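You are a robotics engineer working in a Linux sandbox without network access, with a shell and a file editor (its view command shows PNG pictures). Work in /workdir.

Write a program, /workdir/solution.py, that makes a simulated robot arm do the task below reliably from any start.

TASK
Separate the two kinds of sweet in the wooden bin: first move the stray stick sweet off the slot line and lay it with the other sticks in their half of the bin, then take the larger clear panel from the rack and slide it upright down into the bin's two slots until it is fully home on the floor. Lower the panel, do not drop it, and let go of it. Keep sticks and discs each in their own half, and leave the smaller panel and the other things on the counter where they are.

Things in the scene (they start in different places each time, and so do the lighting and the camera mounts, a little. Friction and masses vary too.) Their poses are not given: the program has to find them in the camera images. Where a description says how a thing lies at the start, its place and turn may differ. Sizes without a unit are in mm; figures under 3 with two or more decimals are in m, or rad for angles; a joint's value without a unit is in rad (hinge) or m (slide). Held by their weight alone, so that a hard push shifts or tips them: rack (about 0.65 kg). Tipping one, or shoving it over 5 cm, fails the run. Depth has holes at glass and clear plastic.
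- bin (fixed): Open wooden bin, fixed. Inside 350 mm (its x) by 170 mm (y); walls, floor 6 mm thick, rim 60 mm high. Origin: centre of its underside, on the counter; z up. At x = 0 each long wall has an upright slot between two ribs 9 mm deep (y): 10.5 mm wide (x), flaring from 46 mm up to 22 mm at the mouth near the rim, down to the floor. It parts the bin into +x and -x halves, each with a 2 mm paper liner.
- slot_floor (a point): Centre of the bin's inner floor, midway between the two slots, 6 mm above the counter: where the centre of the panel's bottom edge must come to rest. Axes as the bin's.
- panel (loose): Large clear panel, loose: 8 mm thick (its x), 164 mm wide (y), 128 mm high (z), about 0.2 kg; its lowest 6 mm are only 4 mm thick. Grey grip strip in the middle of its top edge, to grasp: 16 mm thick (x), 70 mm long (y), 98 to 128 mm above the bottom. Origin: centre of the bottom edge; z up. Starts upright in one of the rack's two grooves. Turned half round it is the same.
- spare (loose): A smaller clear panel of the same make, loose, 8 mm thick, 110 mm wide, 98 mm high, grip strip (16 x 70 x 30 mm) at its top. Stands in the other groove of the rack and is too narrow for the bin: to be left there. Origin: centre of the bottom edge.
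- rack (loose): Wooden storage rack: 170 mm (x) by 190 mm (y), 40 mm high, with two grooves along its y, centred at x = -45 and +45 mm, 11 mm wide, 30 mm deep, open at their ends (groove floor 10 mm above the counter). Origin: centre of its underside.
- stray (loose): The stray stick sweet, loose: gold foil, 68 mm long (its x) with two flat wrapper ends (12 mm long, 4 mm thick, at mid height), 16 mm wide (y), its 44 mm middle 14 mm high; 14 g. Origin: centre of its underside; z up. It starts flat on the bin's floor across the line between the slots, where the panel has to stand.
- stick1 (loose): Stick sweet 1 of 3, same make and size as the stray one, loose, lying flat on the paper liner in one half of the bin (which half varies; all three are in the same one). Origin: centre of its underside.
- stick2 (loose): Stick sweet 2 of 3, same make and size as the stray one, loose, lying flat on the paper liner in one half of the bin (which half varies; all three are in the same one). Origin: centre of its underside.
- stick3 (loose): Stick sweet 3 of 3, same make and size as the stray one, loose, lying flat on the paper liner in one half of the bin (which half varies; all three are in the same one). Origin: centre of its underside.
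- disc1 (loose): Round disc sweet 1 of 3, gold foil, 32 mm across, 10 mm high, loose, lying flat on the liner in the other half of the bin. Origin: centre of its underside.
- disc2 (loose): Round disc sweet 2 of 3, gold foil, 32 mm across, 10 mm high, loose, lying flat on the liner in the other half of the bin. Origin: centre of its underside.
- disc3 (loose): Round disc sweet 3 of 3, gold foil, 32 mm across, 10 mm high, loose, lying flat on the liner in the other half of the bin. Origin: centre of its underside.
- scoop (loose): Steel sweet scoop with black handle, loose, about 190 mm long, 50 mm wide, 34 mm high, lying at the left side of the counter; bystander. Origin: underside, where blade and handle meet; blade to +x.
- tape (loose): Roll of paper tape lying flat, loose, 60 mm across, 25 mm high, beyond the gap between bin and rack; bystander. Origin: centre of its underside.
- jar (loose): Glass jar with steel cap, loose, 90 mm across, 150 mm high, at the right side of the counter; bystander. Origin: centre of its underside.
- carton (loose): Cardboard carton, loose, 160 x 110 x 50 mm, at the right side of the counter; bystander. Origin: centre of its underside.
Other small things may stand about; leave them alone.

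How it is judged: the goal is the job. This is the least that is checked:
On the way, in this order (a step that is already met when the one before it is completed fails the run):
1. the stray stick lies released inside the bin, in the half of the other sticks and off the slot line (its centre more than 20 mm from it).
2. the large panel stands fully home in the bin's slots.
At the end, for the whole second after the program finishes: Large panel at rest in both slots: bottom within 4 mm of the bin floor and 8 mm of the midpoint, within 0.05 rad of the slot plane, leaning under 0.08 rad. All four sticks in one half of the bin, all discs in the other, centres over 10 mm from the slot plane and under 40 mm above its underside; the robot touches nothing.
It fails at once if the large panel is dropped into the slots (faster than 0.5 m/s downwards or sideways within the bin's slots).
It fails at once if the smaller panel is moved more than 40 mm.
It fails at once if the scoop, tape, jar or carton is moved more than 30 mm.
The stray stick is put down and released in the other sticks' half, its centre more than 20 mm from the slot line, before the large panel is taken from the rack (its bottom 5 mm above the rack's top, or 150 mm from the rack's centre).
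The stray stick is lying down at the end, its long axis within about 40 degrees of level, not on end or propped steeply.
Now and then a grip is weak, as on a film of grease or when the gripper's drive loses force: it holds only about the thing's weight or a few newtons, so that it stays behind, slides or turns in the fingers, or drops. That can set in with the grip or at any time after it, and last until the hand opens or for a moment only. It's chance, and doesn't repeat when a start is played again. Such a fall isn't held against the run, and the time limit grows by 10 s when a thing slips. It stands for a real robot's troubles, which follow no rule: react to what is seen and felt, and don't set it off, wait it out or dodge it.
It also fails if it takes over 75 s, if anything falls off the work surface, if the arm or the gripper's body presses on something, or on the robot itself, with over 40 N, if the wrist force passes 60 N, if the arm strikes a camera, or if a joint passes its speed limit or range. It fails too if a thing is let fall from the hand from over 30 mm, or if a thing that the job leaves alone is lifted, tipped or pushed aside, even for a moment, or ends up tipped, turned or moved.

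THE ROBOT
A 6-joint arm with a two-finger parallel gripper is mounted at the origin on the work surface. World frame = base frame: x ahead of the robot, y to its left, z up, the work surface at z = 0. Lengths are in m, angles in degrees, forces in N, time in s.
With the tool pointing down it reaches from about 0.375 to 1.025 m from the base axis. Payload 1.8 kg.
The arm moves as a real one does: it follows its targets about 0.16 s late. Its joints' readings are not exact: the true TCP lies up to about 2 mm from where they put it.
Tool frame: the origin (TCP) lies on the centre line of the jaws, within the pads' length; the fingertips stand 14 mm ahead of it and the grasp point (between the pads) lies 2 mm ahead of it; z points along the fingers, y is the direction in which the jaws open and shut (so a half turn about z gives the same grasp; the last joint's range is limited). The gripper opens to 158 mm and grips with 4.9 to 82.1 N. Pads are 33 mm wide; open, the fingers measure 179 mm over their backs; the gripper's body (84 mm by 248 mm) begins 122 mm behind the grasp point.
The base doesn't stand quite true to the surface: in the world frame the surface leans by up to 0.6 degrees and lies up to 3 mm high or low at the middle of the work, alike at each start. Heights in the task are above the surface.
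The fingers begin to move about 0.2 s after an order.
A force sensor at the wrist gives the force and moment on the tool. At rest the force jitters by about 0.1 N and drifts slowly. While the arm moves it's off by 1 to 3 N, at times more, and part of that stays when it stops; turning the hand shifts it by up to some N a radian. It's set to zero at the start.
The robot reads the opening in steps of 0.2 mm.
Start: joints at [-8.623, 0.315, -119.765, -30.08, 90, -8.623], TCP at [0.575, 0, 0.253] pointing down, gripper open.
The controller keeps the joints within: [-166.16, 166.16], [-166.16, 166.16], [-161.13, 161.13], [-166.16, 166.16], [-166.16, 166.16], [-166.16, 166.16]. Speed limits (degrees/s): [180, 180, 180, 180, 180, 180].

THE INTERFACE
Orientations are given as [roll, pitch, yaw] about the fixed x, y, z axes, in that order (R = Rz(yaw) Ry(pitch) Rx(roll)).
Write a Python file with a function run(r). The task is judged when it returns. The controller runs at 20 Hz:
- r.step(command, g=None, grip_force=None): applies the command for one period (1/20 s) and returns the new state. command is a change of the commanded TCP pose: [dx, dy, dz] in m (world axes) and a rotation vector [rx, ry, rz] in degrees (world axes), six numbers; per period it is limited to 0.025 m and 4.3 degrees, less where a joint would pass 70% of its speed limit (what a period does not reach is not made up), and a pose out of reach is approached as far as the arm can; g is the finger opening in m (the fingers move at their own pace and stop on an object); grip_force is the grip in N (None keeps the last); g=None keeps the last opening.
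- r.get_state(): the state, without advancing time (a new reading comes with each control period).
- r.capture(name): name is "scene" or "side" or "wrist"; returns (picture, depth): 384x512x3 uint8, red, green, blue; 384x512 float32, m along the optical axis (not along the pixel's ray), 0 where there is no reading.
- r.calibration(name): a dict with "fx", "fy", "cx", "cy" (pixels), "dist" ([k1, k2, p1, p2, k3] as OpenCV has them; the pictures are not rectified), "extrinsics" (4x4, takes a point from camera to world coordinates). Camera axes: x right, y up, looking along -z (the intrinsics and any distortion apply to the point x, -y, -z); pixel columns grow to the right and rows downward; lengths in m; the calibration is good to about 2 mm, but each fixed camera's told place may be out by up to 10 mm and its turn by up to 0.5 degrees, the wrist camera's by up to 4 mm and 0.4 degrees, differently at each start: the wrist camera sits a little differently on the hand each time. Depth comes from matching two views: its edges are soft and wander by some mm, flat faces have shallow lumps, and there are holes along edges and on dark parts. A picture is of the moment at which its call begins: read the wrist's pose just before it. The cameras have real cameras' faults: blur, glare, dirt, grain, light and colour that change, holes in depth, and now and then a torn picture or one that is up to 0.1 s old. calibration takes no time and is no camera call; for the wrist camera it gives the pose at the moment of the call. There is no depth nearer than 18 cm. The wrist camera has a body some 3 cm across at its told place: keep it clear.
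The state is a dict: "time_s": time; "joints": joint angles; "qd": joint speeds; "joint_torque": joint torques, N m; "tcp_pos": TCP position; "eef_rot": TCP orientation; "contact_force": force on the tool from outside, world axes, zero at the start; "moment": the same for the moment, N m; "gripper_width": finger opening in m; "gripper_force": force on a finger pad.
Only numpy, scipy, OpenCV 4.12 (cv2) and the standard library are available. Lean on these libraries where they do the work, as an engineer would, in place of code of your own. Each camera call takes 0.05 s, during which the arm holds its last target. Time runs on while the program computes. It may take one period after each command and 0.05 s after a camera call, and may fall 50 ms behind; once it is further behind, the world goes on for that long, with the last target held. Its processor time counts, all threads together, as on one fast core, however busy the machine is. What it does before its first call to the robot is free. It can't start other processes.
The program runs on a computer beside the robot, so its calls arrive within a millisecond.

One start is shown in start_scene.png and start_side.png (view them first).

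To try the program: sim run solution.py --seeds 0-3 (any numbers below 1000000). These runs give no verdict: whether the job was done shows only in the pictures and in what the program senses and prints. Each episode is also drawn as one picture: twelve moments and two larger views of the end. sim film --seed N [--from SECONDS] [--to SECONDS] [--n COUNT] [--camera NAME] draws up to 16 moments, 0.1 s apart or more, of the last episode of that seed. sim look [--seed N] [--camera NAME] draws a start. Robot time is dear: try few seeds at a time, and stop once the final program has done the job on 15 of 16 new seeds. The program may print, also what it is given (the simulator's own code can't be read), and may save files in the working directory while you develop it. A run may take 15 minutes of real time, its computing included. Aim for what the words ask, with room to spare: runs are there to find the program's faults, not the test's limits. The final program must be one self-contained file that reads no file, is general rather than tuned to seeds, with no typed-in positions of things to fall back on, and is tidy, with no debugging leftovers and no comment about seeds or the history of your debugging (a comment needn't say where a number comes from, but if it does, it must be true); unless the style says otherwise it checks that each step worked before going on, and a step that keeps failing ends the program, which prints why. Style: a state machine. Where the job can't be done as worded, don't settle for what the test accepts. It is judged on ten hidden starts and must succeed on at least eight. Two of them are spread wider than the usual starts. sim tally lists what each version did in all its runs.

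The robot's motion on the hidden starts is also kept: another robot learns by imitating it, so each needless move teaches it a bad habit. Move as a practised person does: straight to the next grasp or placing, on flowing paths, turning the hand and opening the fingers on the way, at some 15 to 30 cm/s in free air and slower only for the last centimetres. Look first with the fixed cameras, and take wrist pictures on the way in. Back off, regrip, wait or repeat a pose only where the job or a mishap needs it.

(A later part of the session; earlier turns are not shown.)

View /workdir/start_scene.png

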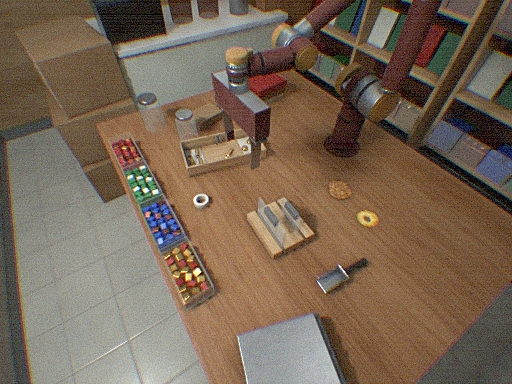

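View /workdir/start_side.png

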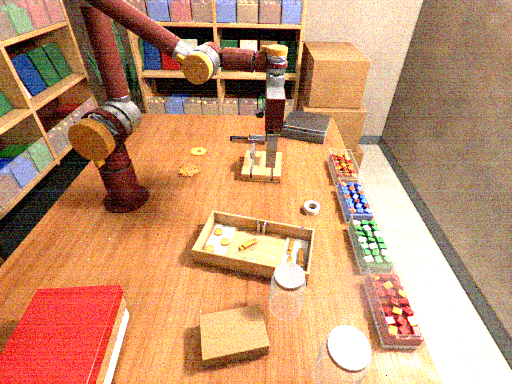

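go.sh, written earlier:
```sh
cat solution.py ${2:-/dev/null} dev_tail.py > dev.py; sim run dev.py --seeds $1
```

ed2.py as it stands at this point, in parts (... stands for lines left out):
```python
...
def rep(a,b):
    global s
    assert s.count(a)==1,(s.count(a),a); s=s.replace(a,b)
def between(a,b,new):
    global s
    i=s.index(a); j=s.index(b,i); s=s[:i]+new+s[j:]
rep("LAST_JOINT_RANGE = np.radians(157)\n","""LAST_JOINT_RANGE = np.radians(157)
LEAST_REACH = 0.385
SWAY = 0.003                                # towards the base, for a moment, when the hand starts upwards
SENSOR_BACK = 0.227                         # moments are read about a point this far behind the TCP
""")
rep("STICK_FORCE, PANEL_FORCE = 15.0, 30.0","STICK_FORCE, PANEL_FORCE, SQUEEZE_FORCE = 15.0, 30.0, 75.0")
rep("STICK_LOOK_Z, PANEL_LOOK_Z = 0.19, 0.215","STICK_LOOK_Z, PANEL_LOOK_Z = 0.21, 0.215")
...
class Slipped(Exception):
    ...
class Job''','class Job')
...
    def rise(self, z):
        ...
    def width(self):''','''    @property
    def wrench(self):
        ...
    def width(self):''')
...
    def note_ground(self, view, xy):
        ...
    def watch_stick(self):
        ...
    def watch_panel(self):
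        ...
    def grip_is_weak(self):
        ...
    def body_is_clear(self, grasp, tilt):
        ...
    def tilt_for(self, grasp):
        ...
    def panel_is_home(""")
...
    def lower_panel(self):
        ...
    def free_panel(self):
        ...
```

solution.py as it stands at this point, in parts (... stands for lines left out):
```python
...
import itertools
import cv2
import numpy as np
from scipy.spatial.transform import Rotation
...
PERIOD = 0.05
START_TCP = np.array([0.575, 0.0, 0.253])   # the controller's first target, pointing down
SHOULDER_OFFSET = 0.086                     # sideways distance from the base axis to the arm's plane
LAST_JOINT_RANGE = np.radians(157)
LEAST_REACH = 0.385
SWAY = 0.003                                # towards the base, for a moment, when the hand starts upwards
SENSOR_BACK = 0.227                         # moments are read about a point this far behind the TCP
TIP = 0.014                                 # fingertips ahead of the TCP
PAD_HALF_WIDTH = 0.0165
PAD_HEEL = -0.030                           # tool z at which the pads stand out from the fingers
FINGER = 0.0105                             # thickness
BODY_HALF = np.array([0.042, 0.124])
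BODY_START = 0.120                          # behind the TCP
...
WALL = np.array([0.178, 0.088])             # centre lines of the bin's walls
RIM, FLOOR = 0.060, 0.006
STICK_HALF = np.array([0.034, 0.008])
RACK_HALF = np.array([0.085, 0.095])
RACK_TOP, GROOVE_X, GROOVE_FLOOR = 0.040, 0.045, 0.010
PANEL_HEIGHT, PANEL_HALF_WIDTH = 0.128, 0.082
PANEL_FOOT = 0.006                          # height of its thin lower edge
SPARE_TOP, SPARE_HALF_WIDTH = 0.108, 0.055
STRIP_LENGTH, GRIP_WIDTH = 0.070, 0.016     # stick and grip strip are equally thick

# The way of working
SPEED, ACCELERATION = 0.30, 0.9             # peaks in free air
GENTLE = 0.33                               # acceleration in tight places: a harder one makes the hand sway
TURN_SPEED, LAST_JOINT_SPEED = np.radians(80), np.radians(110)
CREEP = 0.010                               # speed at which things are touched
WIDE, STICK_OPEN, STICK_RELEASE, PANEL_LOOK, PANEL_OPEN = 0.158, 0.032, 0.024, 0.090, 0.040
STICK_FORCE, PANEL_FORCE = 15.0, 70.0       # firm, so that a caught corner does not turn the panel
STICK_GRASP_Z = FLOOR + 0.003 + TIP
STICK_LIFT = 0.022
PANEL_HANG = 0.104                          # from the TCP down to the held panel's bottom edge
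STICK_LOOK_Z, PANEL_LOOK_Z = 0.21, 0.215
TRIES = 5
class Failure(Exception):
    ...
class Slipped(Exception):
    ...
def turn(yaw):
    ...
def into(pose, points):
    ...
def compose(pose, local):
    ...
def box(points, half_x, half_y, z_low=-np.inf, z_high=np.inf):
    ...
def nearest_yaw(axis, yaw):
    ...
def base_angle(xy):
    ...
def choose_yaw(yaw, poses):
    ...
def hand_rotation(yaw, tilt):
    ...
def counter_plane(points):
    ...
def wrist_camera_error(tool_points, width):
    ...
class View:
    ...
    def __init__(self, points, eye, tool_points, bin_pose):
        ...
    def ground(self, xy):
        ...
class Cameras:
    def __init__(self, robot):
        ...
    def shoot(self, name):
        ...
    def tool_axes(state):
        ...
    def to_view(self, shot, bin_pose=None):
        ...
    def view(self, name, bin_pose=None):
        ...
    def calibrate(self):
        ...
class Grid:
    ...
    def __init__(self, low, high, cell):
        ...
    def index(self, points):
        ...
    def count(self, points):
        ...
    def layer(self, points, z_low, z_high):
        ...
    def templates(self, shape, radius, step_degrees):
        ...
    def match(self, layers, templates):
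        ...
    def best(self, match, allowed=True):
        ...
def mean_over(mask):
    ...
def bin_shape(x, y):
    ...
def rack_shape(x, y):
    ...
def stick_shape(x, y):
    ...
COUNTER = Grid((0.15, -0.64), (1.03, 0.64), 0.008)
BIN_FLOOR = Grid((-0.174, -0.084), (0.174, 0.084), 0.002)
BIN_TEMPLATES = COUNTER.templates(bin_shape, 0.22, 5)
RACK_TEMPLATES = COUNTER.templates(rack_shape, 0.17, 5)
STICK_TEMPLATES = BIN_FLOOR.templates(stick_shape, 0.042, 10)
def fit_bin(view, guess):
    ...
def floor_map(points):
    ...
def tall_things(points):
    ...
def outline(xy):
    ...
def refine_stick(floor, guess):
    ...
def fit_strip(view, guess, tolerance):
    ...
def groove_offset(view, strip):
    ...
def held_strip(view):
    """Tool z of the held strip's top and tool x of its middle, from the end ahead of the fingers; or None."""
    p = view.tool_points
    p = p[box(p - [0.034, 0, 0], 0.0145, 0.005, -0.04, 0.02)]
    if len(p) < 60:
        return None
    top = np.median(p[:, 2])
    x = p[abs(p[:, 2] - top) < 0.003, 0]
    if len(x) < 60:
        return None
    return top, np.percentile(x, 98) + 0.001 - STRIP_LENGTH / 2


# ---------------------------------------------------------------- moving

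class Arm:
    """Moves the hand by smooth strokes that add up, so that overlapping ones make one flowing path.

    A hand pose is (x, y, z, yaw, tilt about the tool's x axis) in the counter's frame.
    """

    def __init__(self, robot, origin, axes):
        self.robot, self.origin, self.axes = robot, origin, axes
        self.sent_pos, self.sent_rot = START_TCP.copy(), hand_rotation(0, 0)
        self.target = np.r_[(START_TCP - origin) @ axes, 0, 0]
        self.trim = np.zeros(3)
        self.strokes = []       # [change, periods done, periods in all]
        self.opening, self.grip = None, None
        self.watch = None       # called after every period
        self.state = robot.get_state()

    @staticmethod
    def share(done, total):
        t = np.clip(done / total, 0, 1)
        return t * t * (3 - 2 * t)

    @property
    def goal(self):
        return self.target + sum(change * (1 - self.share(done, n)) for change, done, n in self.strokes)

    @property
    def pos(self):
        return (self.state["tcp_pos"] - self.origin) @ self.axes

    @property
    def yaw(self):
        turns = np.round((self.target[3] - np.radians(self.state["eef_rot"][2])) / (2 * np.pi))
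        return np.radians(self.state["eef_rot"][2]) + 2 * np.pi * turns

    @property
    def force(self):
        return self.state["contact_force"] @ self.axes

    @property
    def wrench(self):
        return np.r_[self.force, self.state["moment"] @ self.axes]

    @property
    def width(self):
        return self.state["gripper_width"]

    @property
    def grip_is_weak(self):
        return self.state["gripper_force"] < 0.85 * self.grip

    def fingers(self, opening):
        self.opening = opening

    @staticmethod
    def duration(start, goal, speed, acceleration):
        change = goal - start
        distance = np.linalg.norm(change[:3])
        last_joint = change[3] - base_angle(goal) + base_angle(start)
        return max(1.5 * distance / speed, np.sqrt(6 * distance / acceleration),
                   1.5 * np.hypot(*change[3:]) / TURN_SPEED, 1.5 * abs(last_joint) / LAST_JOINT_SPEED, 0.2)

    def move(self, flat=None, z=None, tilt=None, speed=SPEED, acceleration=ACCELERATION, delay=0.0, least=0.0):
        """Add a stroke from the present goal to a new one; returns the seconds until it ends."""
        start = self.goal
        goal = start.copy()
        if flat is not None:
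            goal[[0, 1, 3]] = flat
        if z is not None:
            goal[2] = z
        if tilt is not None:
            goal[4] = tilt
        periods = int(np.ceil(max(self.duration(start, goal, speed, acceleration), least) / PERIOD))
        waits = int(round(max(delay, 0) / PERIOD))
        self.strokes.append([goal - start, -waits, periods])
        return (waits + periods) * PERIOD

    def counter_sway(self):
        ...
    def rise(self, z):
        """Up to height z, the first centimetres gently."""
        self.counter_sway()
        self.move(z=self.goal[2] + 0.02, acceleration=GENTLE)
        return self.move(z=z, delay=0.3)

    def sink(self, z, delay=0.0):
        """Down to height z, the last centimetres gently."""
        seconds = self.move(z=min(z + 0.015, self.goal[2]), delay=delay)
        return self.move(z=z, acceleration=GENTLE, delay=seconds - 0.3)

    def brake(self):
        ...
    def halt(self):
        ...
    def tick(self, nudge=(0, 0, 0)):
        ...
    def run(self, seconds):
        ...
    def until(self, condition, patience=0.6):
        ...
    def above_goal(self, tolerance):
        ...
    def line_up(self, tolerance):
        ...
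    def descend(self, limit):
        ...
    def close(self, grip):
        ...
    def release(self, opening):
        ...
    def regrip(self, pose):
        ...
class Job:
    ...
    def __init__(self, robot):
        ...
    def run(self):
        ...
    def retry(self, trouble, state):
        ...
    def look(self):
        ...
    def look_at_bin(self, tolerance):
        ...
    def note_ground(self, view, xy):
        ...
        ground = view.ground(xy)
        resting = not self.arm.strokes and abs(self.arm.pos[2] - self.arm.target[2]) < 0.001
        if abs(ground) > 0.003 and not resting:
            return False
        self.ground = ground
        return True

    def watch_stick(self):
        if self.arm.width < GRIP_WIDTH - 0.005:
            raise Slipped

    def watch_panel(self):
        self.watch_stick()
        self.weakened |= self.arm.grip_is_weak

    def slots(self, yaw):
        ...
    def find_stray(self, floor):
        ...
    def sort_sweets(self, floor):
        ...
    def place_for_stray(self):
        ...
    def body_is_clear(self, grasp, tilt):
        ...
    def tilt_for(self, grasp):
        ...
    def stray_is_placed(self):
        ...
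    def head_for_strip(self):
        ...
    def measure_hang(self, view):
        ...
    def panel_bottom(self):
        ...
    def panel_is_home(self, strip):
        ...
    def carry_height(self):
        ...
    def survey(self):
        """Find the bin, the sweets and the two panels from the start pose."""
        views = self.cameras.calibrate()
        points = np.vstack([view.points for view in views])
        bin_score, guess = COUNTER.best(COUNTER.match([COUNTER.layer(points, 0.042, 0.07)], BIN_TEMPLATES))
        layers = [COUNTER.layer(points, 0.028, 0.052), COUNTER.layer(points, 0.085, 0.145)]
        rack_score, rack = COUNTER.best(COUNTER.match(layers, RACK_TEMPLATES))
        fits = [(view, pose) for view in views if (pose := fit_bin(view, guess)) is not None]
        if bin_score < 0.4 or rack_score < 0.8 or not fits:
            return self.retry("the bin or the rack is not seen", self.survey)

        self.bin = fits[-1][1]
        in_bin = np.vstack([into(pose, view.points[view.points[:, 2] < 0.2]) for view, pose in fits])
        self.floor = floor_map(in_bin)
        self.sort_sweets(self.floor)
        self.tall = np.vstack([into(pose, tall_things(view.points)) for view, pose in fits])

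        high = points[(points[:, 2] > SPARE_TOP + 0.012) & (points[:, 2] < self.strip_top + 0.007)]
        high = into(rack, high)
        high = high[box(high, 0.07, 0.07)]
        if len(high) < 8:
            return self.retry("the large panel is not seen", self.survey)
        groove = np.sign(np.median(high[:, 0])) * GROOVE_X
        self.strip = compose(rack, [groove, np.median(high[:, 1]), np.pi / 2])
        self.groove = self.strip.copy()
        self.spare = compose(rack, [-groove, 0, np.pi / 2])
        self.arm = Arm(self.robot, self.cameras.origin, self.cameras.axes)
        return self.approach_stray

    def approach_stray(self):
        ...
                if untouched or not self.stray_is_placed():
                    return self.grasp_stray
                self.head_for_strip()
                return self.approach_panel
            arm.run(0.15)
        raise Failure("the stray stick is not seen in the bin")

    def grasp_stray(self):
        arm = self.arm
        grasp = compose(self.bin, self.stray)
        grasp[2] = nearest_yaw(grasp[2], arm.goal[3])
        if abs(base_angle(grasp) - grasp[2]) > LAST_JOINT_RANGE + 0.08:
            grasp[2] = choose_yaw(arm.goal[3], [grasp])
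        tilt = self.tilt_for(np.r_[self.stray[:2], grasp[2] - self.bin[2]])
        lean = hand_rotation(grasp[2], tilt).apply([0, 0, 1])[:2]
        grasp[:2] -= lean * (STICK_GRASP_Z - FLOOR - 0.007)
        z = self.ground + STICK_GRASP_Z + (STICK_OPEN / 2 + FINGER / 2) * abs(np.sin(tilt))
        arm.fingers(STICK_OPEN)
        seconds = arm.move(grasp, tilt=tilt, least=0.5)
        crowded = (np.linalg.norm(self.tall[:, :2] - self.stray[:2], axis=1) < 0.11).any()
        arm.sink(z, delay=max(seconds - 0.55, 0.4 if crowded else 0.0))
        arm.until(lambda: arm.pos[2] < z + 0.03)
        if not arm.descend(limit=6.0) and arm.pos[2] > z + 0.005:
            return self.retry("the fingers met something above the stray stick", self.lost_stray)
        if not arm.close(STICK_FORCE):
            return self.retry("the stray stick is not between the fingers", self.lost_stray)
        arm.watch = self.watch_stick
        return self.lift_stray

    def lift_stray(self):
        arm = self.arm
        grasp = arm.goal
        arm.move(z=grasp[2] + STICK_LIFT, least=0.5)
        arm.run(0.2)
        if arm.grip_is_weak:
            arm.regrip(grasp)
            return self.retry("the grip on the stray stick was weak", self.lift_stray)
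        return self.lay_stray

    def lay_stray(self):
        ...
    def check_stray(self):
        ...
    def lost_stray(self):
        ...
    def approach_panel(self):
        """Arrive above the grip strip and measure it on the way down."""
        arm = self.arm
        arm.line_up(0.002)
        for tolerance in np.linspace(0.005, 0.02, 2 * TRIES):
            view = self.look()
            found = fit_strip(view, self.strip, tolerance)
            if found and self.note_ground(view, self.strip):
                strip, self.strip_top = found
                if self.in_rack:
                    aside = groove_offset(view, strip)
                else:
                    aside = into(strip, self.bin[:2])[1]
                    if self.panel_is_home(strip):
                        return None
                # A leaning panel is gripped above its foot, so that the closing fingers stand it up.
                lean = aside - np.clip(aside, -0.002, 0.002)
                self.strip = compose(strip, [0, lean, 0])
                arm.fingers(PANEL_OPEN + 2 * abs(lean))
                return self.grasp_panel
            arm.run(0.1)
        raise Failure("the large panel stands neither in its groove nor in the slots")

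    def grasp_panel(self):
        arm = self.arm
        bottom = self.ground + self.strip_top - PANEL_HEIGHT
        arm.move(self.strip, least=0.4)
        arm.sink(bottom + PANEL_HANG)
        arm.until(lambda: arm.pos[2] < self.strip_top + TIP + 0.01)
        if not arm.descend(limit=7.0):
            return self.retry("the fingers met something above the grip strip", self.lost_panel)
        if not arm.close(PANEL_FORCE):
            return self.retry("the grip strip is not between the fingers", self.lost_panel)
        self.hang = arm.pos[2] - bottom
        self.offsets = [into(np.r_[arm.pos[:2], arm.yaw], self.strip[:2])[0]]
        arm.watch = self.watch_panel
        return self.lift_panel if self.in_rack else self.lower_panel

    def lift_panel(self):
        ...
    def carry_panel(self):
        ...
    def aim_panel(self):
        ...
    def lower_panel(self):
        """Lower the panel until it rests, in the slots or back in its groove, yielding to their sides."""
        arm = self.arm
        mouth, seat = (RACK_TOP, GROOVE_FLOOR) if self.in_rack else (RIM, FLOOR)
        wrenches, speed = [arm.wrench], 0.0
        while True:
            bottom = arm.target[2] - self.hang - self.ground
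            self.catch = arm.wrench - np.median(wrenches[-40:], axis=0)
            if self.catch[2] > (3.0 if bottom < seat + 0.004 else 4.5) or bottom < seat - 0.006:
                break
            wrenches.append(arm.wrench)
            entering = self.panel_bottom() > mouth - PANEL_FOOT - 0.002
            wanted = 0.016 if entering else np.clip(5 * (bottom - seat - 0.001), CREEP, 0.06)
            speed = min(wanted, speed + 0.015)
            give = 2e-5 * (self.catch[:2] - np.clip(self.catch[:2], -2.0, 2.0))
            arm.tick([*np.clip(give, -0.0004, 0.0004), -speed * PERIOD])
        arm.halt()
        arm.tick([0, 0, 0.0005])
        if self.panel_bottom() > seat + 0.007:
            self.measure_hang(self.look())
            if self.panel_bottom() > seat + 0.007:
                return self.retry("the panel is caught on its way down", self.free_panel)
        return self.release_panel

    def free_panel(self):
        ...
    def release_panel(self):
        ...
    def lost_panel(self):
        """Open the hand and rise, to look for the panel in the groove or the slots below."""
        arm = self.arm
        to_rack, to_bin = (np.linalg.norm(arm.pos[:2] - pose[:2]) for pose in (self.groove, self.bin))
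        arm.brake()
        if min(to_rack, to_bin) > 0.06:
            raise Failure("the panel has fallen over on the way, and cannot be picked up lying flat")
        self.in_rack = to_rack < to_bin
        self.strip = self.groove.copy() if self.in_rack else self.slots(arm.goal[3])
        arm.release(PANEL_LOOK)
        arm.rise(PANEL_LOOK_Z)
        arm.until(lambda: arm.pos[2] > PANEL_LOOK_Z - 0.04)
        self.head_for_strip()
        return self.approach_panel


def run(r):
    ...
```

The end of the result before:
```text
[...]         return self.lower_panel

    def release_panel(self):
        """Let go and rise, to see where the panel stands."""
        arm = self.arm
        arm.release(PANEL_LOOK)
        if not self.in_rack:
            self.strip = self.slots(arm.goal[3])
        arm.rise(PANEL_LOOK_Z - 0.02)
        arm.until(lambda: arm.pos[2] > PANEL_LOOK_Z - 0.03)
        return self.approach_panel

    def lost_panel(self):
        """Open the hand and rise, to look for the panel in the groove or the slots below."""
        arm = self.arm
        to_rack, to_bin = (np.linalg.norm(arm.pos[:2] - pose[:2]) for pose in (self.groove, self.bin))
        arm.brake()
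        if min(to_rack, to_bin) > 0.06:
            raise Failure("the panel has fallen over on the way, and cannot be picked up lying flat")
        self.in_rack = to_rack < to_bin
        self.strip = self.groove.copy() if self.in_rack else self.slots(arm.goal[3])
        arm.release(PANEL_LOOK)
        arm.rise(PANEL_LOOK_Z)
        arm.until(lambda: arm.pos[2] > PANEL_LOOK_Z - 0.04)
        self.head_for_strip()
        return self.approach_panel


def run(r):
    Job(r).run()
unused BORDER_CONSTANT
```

```bash
cd /workdir; cat > ed5.py <<'E'
exec(open('ed2.py').read().split('rep("LAST_JOINT')[0])
rep("def duration(start, goal, speed, acceleration):","def duration(start, goal, acceleration):")
rep("1.5 * distance / speed","1.5 * distance / SPEED")
rep("tilt=None, speed=SPEED, acceleration","tilt=None, acceleration")
rep("self.duration(start, goal, speed, acceleration)","self.duration(start, goal, acceleration)")
rep("        return self.move(z=z, delay=0.3)","        self.move(z=z, delay=0.3)")
rep("        return self.move(z=z, acceleration=GENTLE, delay","        self.move(z=z, acceleration=GENTLE, delay")
rep("CREEP = 0.010                               # speed at which things are touched\n",
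"ENTER, SLIDE, CREEP = 0.016, 0.05, 0.010    # the panel's speeds: past the rim, in the slots, onto the floor\n")
rep("""            wanted = 0.016 if entering else np.clip(5 * (bottom - seat - 0.001), CREEP, 0.06)
""","""            fastest = ENTER if entering else SLIDE / 2 if self.weakened else SLIDE
            wanted = np.clip(5 * (bottom - seat - 0.001), CREEP, fastest)
""")
rep("""        fits = [(view, pose) for view in views if (pose := fit_bin(view, guess)) is not None]
""","""        poses = [fit_bin(view, guess) for view in views]
        fits = [(view, pose) for view, pose in zip(views, poses) if pose is not None]
""")
rep("""        self.tall = np.vstack([into(pose, tall_things(view.points)) for view, pose in fits])
""","""        self.tall = np.vstack([into(self.bin if pose is None else pose, tall_things(view.points))
                               for view, pose in zip(views, poses)])
""")
rep("""    def watch_stick(self):""","""    def watch_grip(self):""")
s=s.replace("watch_stick","watch_grip")
rep("""    def grasp_stray(self):
""","""    def grasp_stray(self):
        \"\"\"Go down around the stick, leaning away from anything tall beside the bin, and close.\"\"\"
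""")
rep("""    def lift_stray(self):
""","""    def lift_stray(self):
        \"\"\"Start lifting, and feel that the grip holds.\"\"\"
""")
rep("""    def grasp_panel(self):
""","""    def grasp_panel(self):
        \"\"\"Go down until the pads cover the whole height of the strip, and close.\"\"\"
""")
rep('"""Arrive above the grip strip and measure it on the way down."""','"""Arrive above the grip strip and measure it; the job is done if it shows the panel to be home."""')
rep('raise Failure("the panel has fallen over on the way, and cannot be picked up lying flat")','raise Failure("the panel has fallen on the way; this program cannot pick it up lying flat")')
open('solution.py','w').write(s)
E
python3 ed5.py
cat > inj3.py <<'E'

# injected fault: the panel hangs 18 mm lower than believed, from inside the slots on
_wp=Job.watch_panel; _d=[]
def _w(s):
    if not _d and not s.in_rack and s.panel_bottom()<.045: _d.append(1); s.hang-=.018; s.panel_bottom=lambda: min(.045,Job.panel_bottom(s))
    _wp(s)
Job.watch_panel=_w
E
sh go.sh 21 inj3.py | grep -v "printed\|drawn\|survey\|carry_" | cut -c1-220
```

```text
seed 21: ran (19.32 s, 0.28 s of it while the program computed)
  peaks (forces smoothed over 0.04 s; joint_speed as a share of its limit): {'wrist_N': 43.81, 'joint_speed': 0.47}
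     0.42 approach_stray F[2. 4. 2.] fit_bin=(527.0 292.8 -14.1d) stray=(-24.7 11.7 -153.8d) side 1 gnd 0.2
     2.17 grasp_stray F[2. 3. 3.] tilt 0 w 15.9 place (76.0 10.0 90.0d)
     3.88 lift_stray F[0. 0. 1.] 
     4.08 lay_stray F[2. 3. 2.] 
     5.92 check_stray F[2. 3. 3.] fit_bin=(527.3 292.7 -14.0d) stray=(75.0 10.0 90.2d) side 1
     6.92 approach_panel F[3. 3. 5.] fit_strip=(412.9 -157.6 49.8d) 137.5 groove_offset=-0.3 gnd -0.1
     9.43 grasp_panel F[2. 2. 2.] hang 103.9 off -0.1 w 15.8
    10.82 lift_panel F[2. 1. 4.] held_strip=-23.8 -0.4
    11.68 aim_panel F[3. 2. 3.] fit_bin=(527.2 293.1 -13.9d) held_strip=-23.7 0.1 gnd 0.1
    14.82 lower_panel F[21.  8. 41.] held_strip=-23.7 0.1 bottom 5.1
    16.68 release_panel F[16.  5. 32.] 
    17.93 approach_panel F[1. 1. 1.] fit_strip=(527.2 296.7 76.3d) 133.5 gnd -0.0
    Done: the sweets are separated and the panel is home.
    log 73484
1 run
```

```bash
cd /workdir; sed -i 's/ENTER, SLIDE, CREEP = 0.016, 0.05, 0.010/ENTER, SLIDE, CREEP = 0.016, 0.04, 0.010/; s/arm.tick(\[0, 0, 0.0005\])/arm.tick([0, 0, 0.0004 + 3e-5 * self.catch[2]])     # takes the load off/' solution.py; sim run solution.py --seeds 100-107 | grep -v printed
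```

```text
seed 100: ran (18.11 s, 0.26 s of it while the program computed)
  peaks (forces smoothed over 0.04 s; joint_speed as a share of its limit): {'wrist_N': 6.08, 'joint_speed': 0.47}
    Done: the sweets are separated and the panel is home.
seed 101: ran (20.09 s, 0.14 s of it while the program computed)
  peaks (forces smoothed over 0.04 s; joint_speed as a share of its limit): {'wrist_N': 7.23, 'joint_speed': 0.46}
    Done: the sweets are separated and the panel is home.
seed 102: ran (18.21 s, 0.21 s of it while the program computed)
  peaks (forces smoothed over 0.04 s; joint_speed as a share of its limit): {'wrist_N': 11.64, 'joint_speed': 0.35}
    Done: the sweets are separated and the panel is home.
seed 103: ran (20.22 s, 0.22 s of it while the program computed)
  peaks (forces smoothed over 0.04 s; joint_speed as a share of its limit): {'wrist_N': 4.25, 'joint_speed': 0.45}
    11.1 s: the grip on the panel was weak
    Done: the sweets are separated and the panel is home.
seed 104: ran (20.36 s, 0.21 s of it while the program computed)
  peaks (forces smoothed over 0.04 s; joint_speed as a share of its limit): {'wrist_N': 4.07, 'joint_speed': 0.52}
    Done: the sweets are separated and the panel is home.
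seed 105: ran (20.25 s, 0.2 s of it while the program computed)
  peaks (forces smoothed over 0.04 s; joint_speed as a share of its limit): {'wrist_N': 8.83, 'joint_speed': 0.41}
    Done: the sweets are separated and the panel is home.
seed 106: ran (18.52 s, 0.28 s of it while the program computed)
  peaks (forces smoothed over 0.04 s; joint_speed as a share of its limit): {'wrist_N': 5.28, 'joint_speed': 0.45}
    Done: the sweets are separated and the panel is home.
seed 107: ran (20.62 s, 0.22 s of it while the program computed)
  peaks (forces smoothed over 0.04 s; joint_speed as a share of its limit): {'wrist_N': 10.18, 'joint_speed': 0.42}
    Done: the sweets are separated and the panel is home.
seed 100 drawn, picture: /workdir/pics/film_47_100.png
seed 101 drawn, picture: /workdir/pics/film_47_101.png
seed 102 drawn, picture: /workdir/pics/film_47_102.png
seed 103 drawn, picture: /workdir/pics/film_47_103.png
seed 104 drawn, picture: /workdir/pics/film_47_104.png
seed 105 drawn, picture: /workdir/pics/film_47_105.png
seed 106 drawn, picture: /workdir/pics/film_47_106.png
seed 107 drawn, picture: /workdir/pics/film_47_107.png
8 run
```

```bash
cd /workdir; sim run solution.py --seeds 108-115 | grep -v "printed\|drawn"; python3 - <<'E'
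import cv2,glob,numpy as np
for part,rg in enumerate((range(100,108),range(108,116))):
    ims=[cv2.imread(glob.glob(f'pics/film_*_{s}.png')[0])[675:] for s in rg]
    ims=[cv2.putText(cv2.resize(i,None,fx=.8,fy=.8,interpolation=cv2.INTER_AREA),str(s),(200,25),0,.8,(255,0,0),2) for i,s in zip(ims,rg)]
    cv2.imwrite(f'pics/end{part}.png',np.vstack([np.hstack(ims[i:i+2]) for i in range(0,8,2)]))
E
```

View /workdir/pics/end0.png

View /workdir/pics/end1.png

```text
seed 108: ran (19.54 s, 0.19 s of it while the program computed)
  peaks (forces smoothed over 0.04 s; joint_speed as a share of its limit): {'wrist_N': 10.96, 'joint_speed': 0.5}
    Done: the sweets are separated and the panel is home.
seed 109: ran (21.8 s, 0.25 s of it while the program computed)
  peaks (forces smoothed over 0.04 s; joint_speed as a share of its limit): {'wrist_N': 11.86, 'joint_speed': 0.39}
    Done: the sweets are separated and the panel is home.
seed 110: ran (21.36 s, 0.21 s of it while the program computed)
  peaks (forces smoothed over 0.04 s; joint_speed as a share of its limit): {'wrist_N': 9.23, 'joint_speed': 0.31}
    Done: the sweets are separated and the panel is home.
seed 111: ran (18.63 s, 0.18 s of it while the program computed)
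  peaks (forces smoothed over 0.04 s; joint_speed as a share of its limit): {'wrist_N': 6.95, 'joint_speed': 0.56}
    Done: the sweets are separated and the panel is home.
seed 112: ran (18.45 s, 0.25 s of it while the program computed)
  peaks (forces smoothed over 0.04 s; joint_speed as a share of its limit): {'wrist_N': 3.17, 'joint_speed': 0.57}
    Done: the sweets are separated and the panel is home.
seed 113: ran (16.85 s, 0.1 s of it while the program computed)
  peaks (forces smoothed over 0.04 s; joint_speed as a share of its limit): {'wrist_N': 12.47, 'joint_speed': 0.38}
    Done: the sweets are separated and the panel is home.
seed 114: ran (18.96 s, 0.21 s of it while the program computed)
  peaks (forces smoothed over 0.04 s; joint_speed as a share of its limit): {'wrist_N': 4.69, 'joint_speed': 0.47}
    Done: the sweets are separated and the panel is home.
seed 115: ran (18.82 s, 0.17 s of it while the program computed)
  peaks (forces smoothed over 0.04 s; joint_speed as a share of its limit): {'wrist_N': 4.38, 'joint_speed': 0.54}
    4.6 s: the grip on the stray stick was weak
    Done: the sweets are separated and the panel is home.
8 run
```

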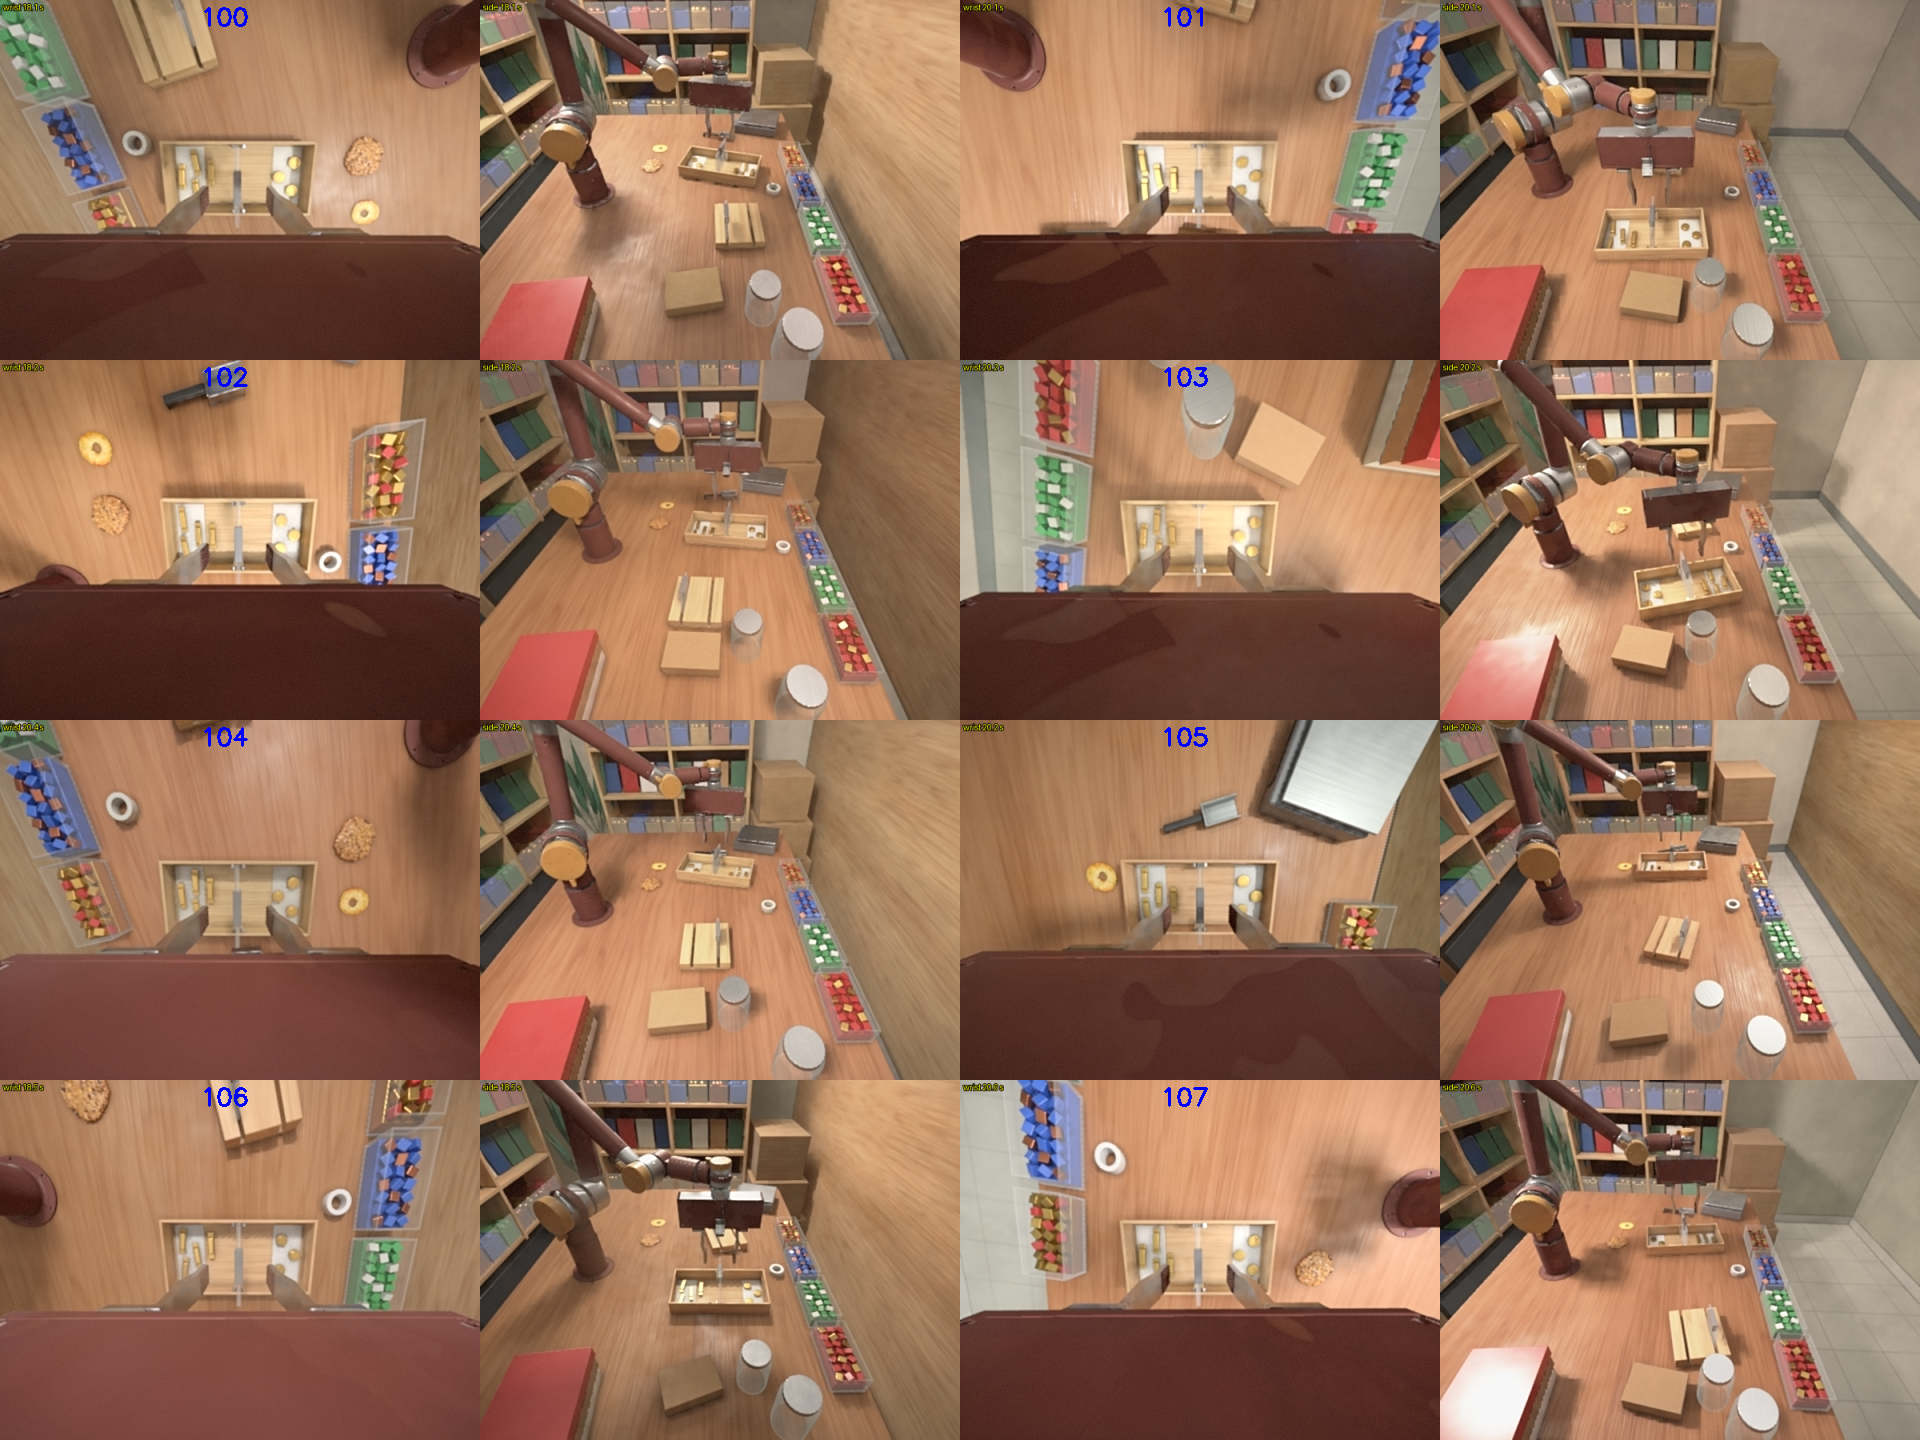

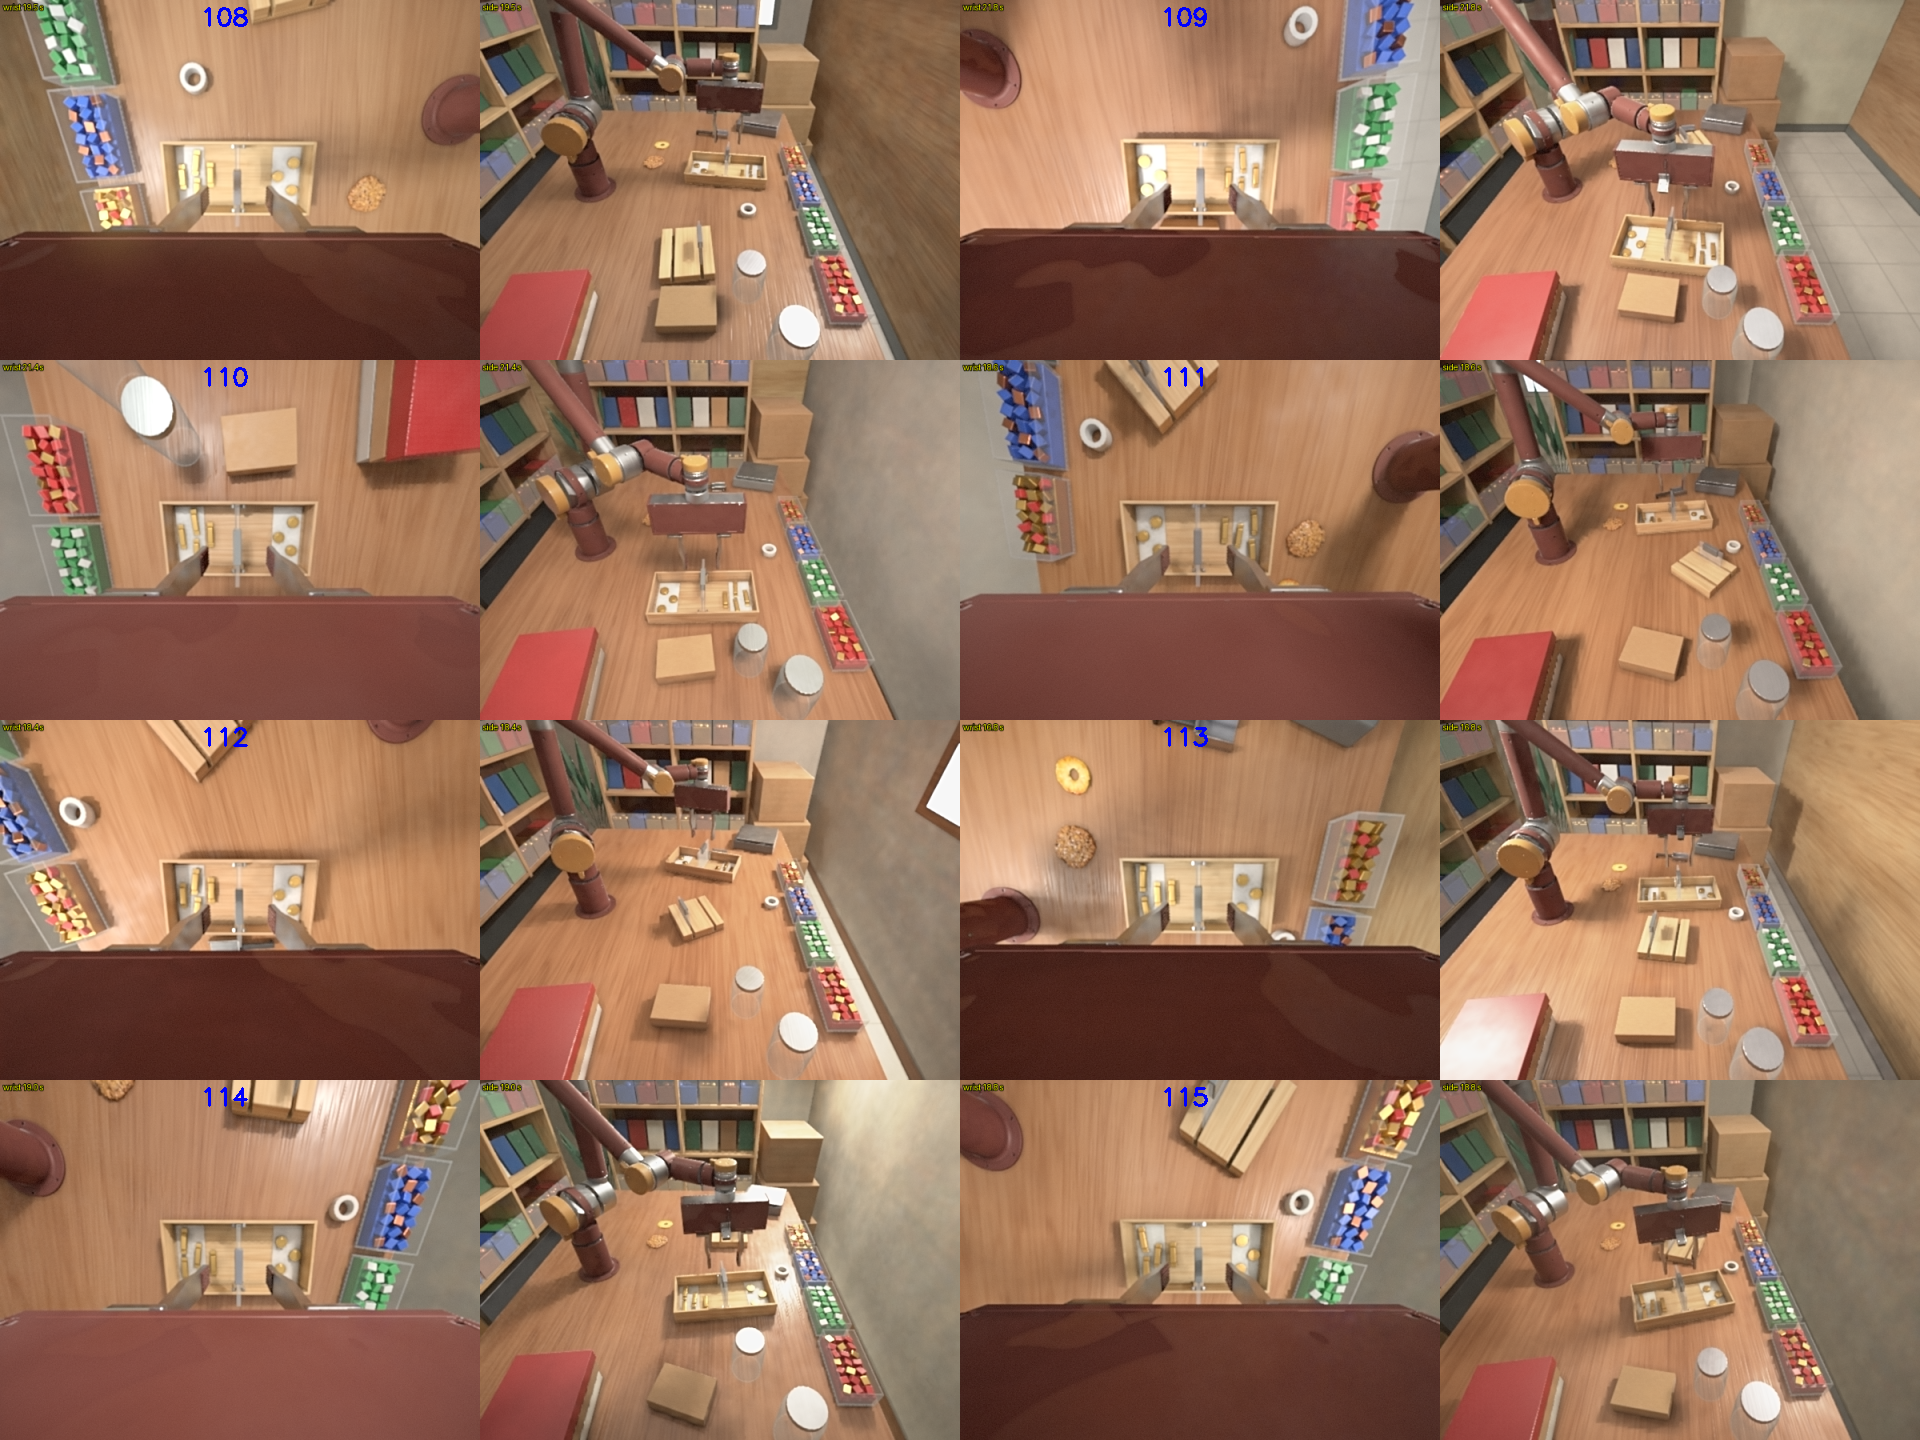

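```bash
cd /workdir; sim tally | cut -c1-200 | tail -30; grep -n -i "seed\|debug\|open(" solution.py
```

```text
version 1, probe.py: 6 runs, on seeds 0-5; peak wrist force 0 N, highest fall 0 mm, largest shift of a thing to be left alone 0 mm
version 2, probe2.py: 3 runs, on seeds 0-2; peak wrist force 3 N, highest fall 0 mm, largest shift of a thing to be left alone 0 mm
version 3, probe3.py: 1 runs, on seeds 4; peak wrist force 24 N, highest fall 0 mm, largest shift of a thing to be left alone 0 mm
version 4, dev.py: 4 runs, on seeds 0-3; peak wrist force 15 N, highest fall 0 mm, largest shift of a thing to be left alone 9 mm
version 5, dev.py: 16 runs, on seeds 0-15; peak wrist force 20 N, highest fall 0 mm, largest shift of a thing to be left alone 8 mm
version 6, dev.py: 3 runs, on seeds 16-18; peak wrist force 16 N, highest fall 0 mm, largest shift of a thing to be left alone 2 mm
version 7, dev.py: 3 runs, on seeds 16-18; peak wrist force 12 N, highest fall 0 mm, largest shift of a thing to be left alone 2 mm
version 8, dev.py: 2 runs, on seeds 19-20; peak wrist force 7 N, highest fall 16 mm, largest shift of a thing to be left alone 7 mm
version 9, dev.py: 1 runs, on seeds 21; peak wrist force 44 N, highest fall 0 mm, largest shift of a thing to be left alone 1 mm
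version 10, solution.py as it stands: 16 runs, on seeds 100-115; peak wrist force 12 N, highest fall 0 mm, largest shift of a thing to be left alone 2 mm
```

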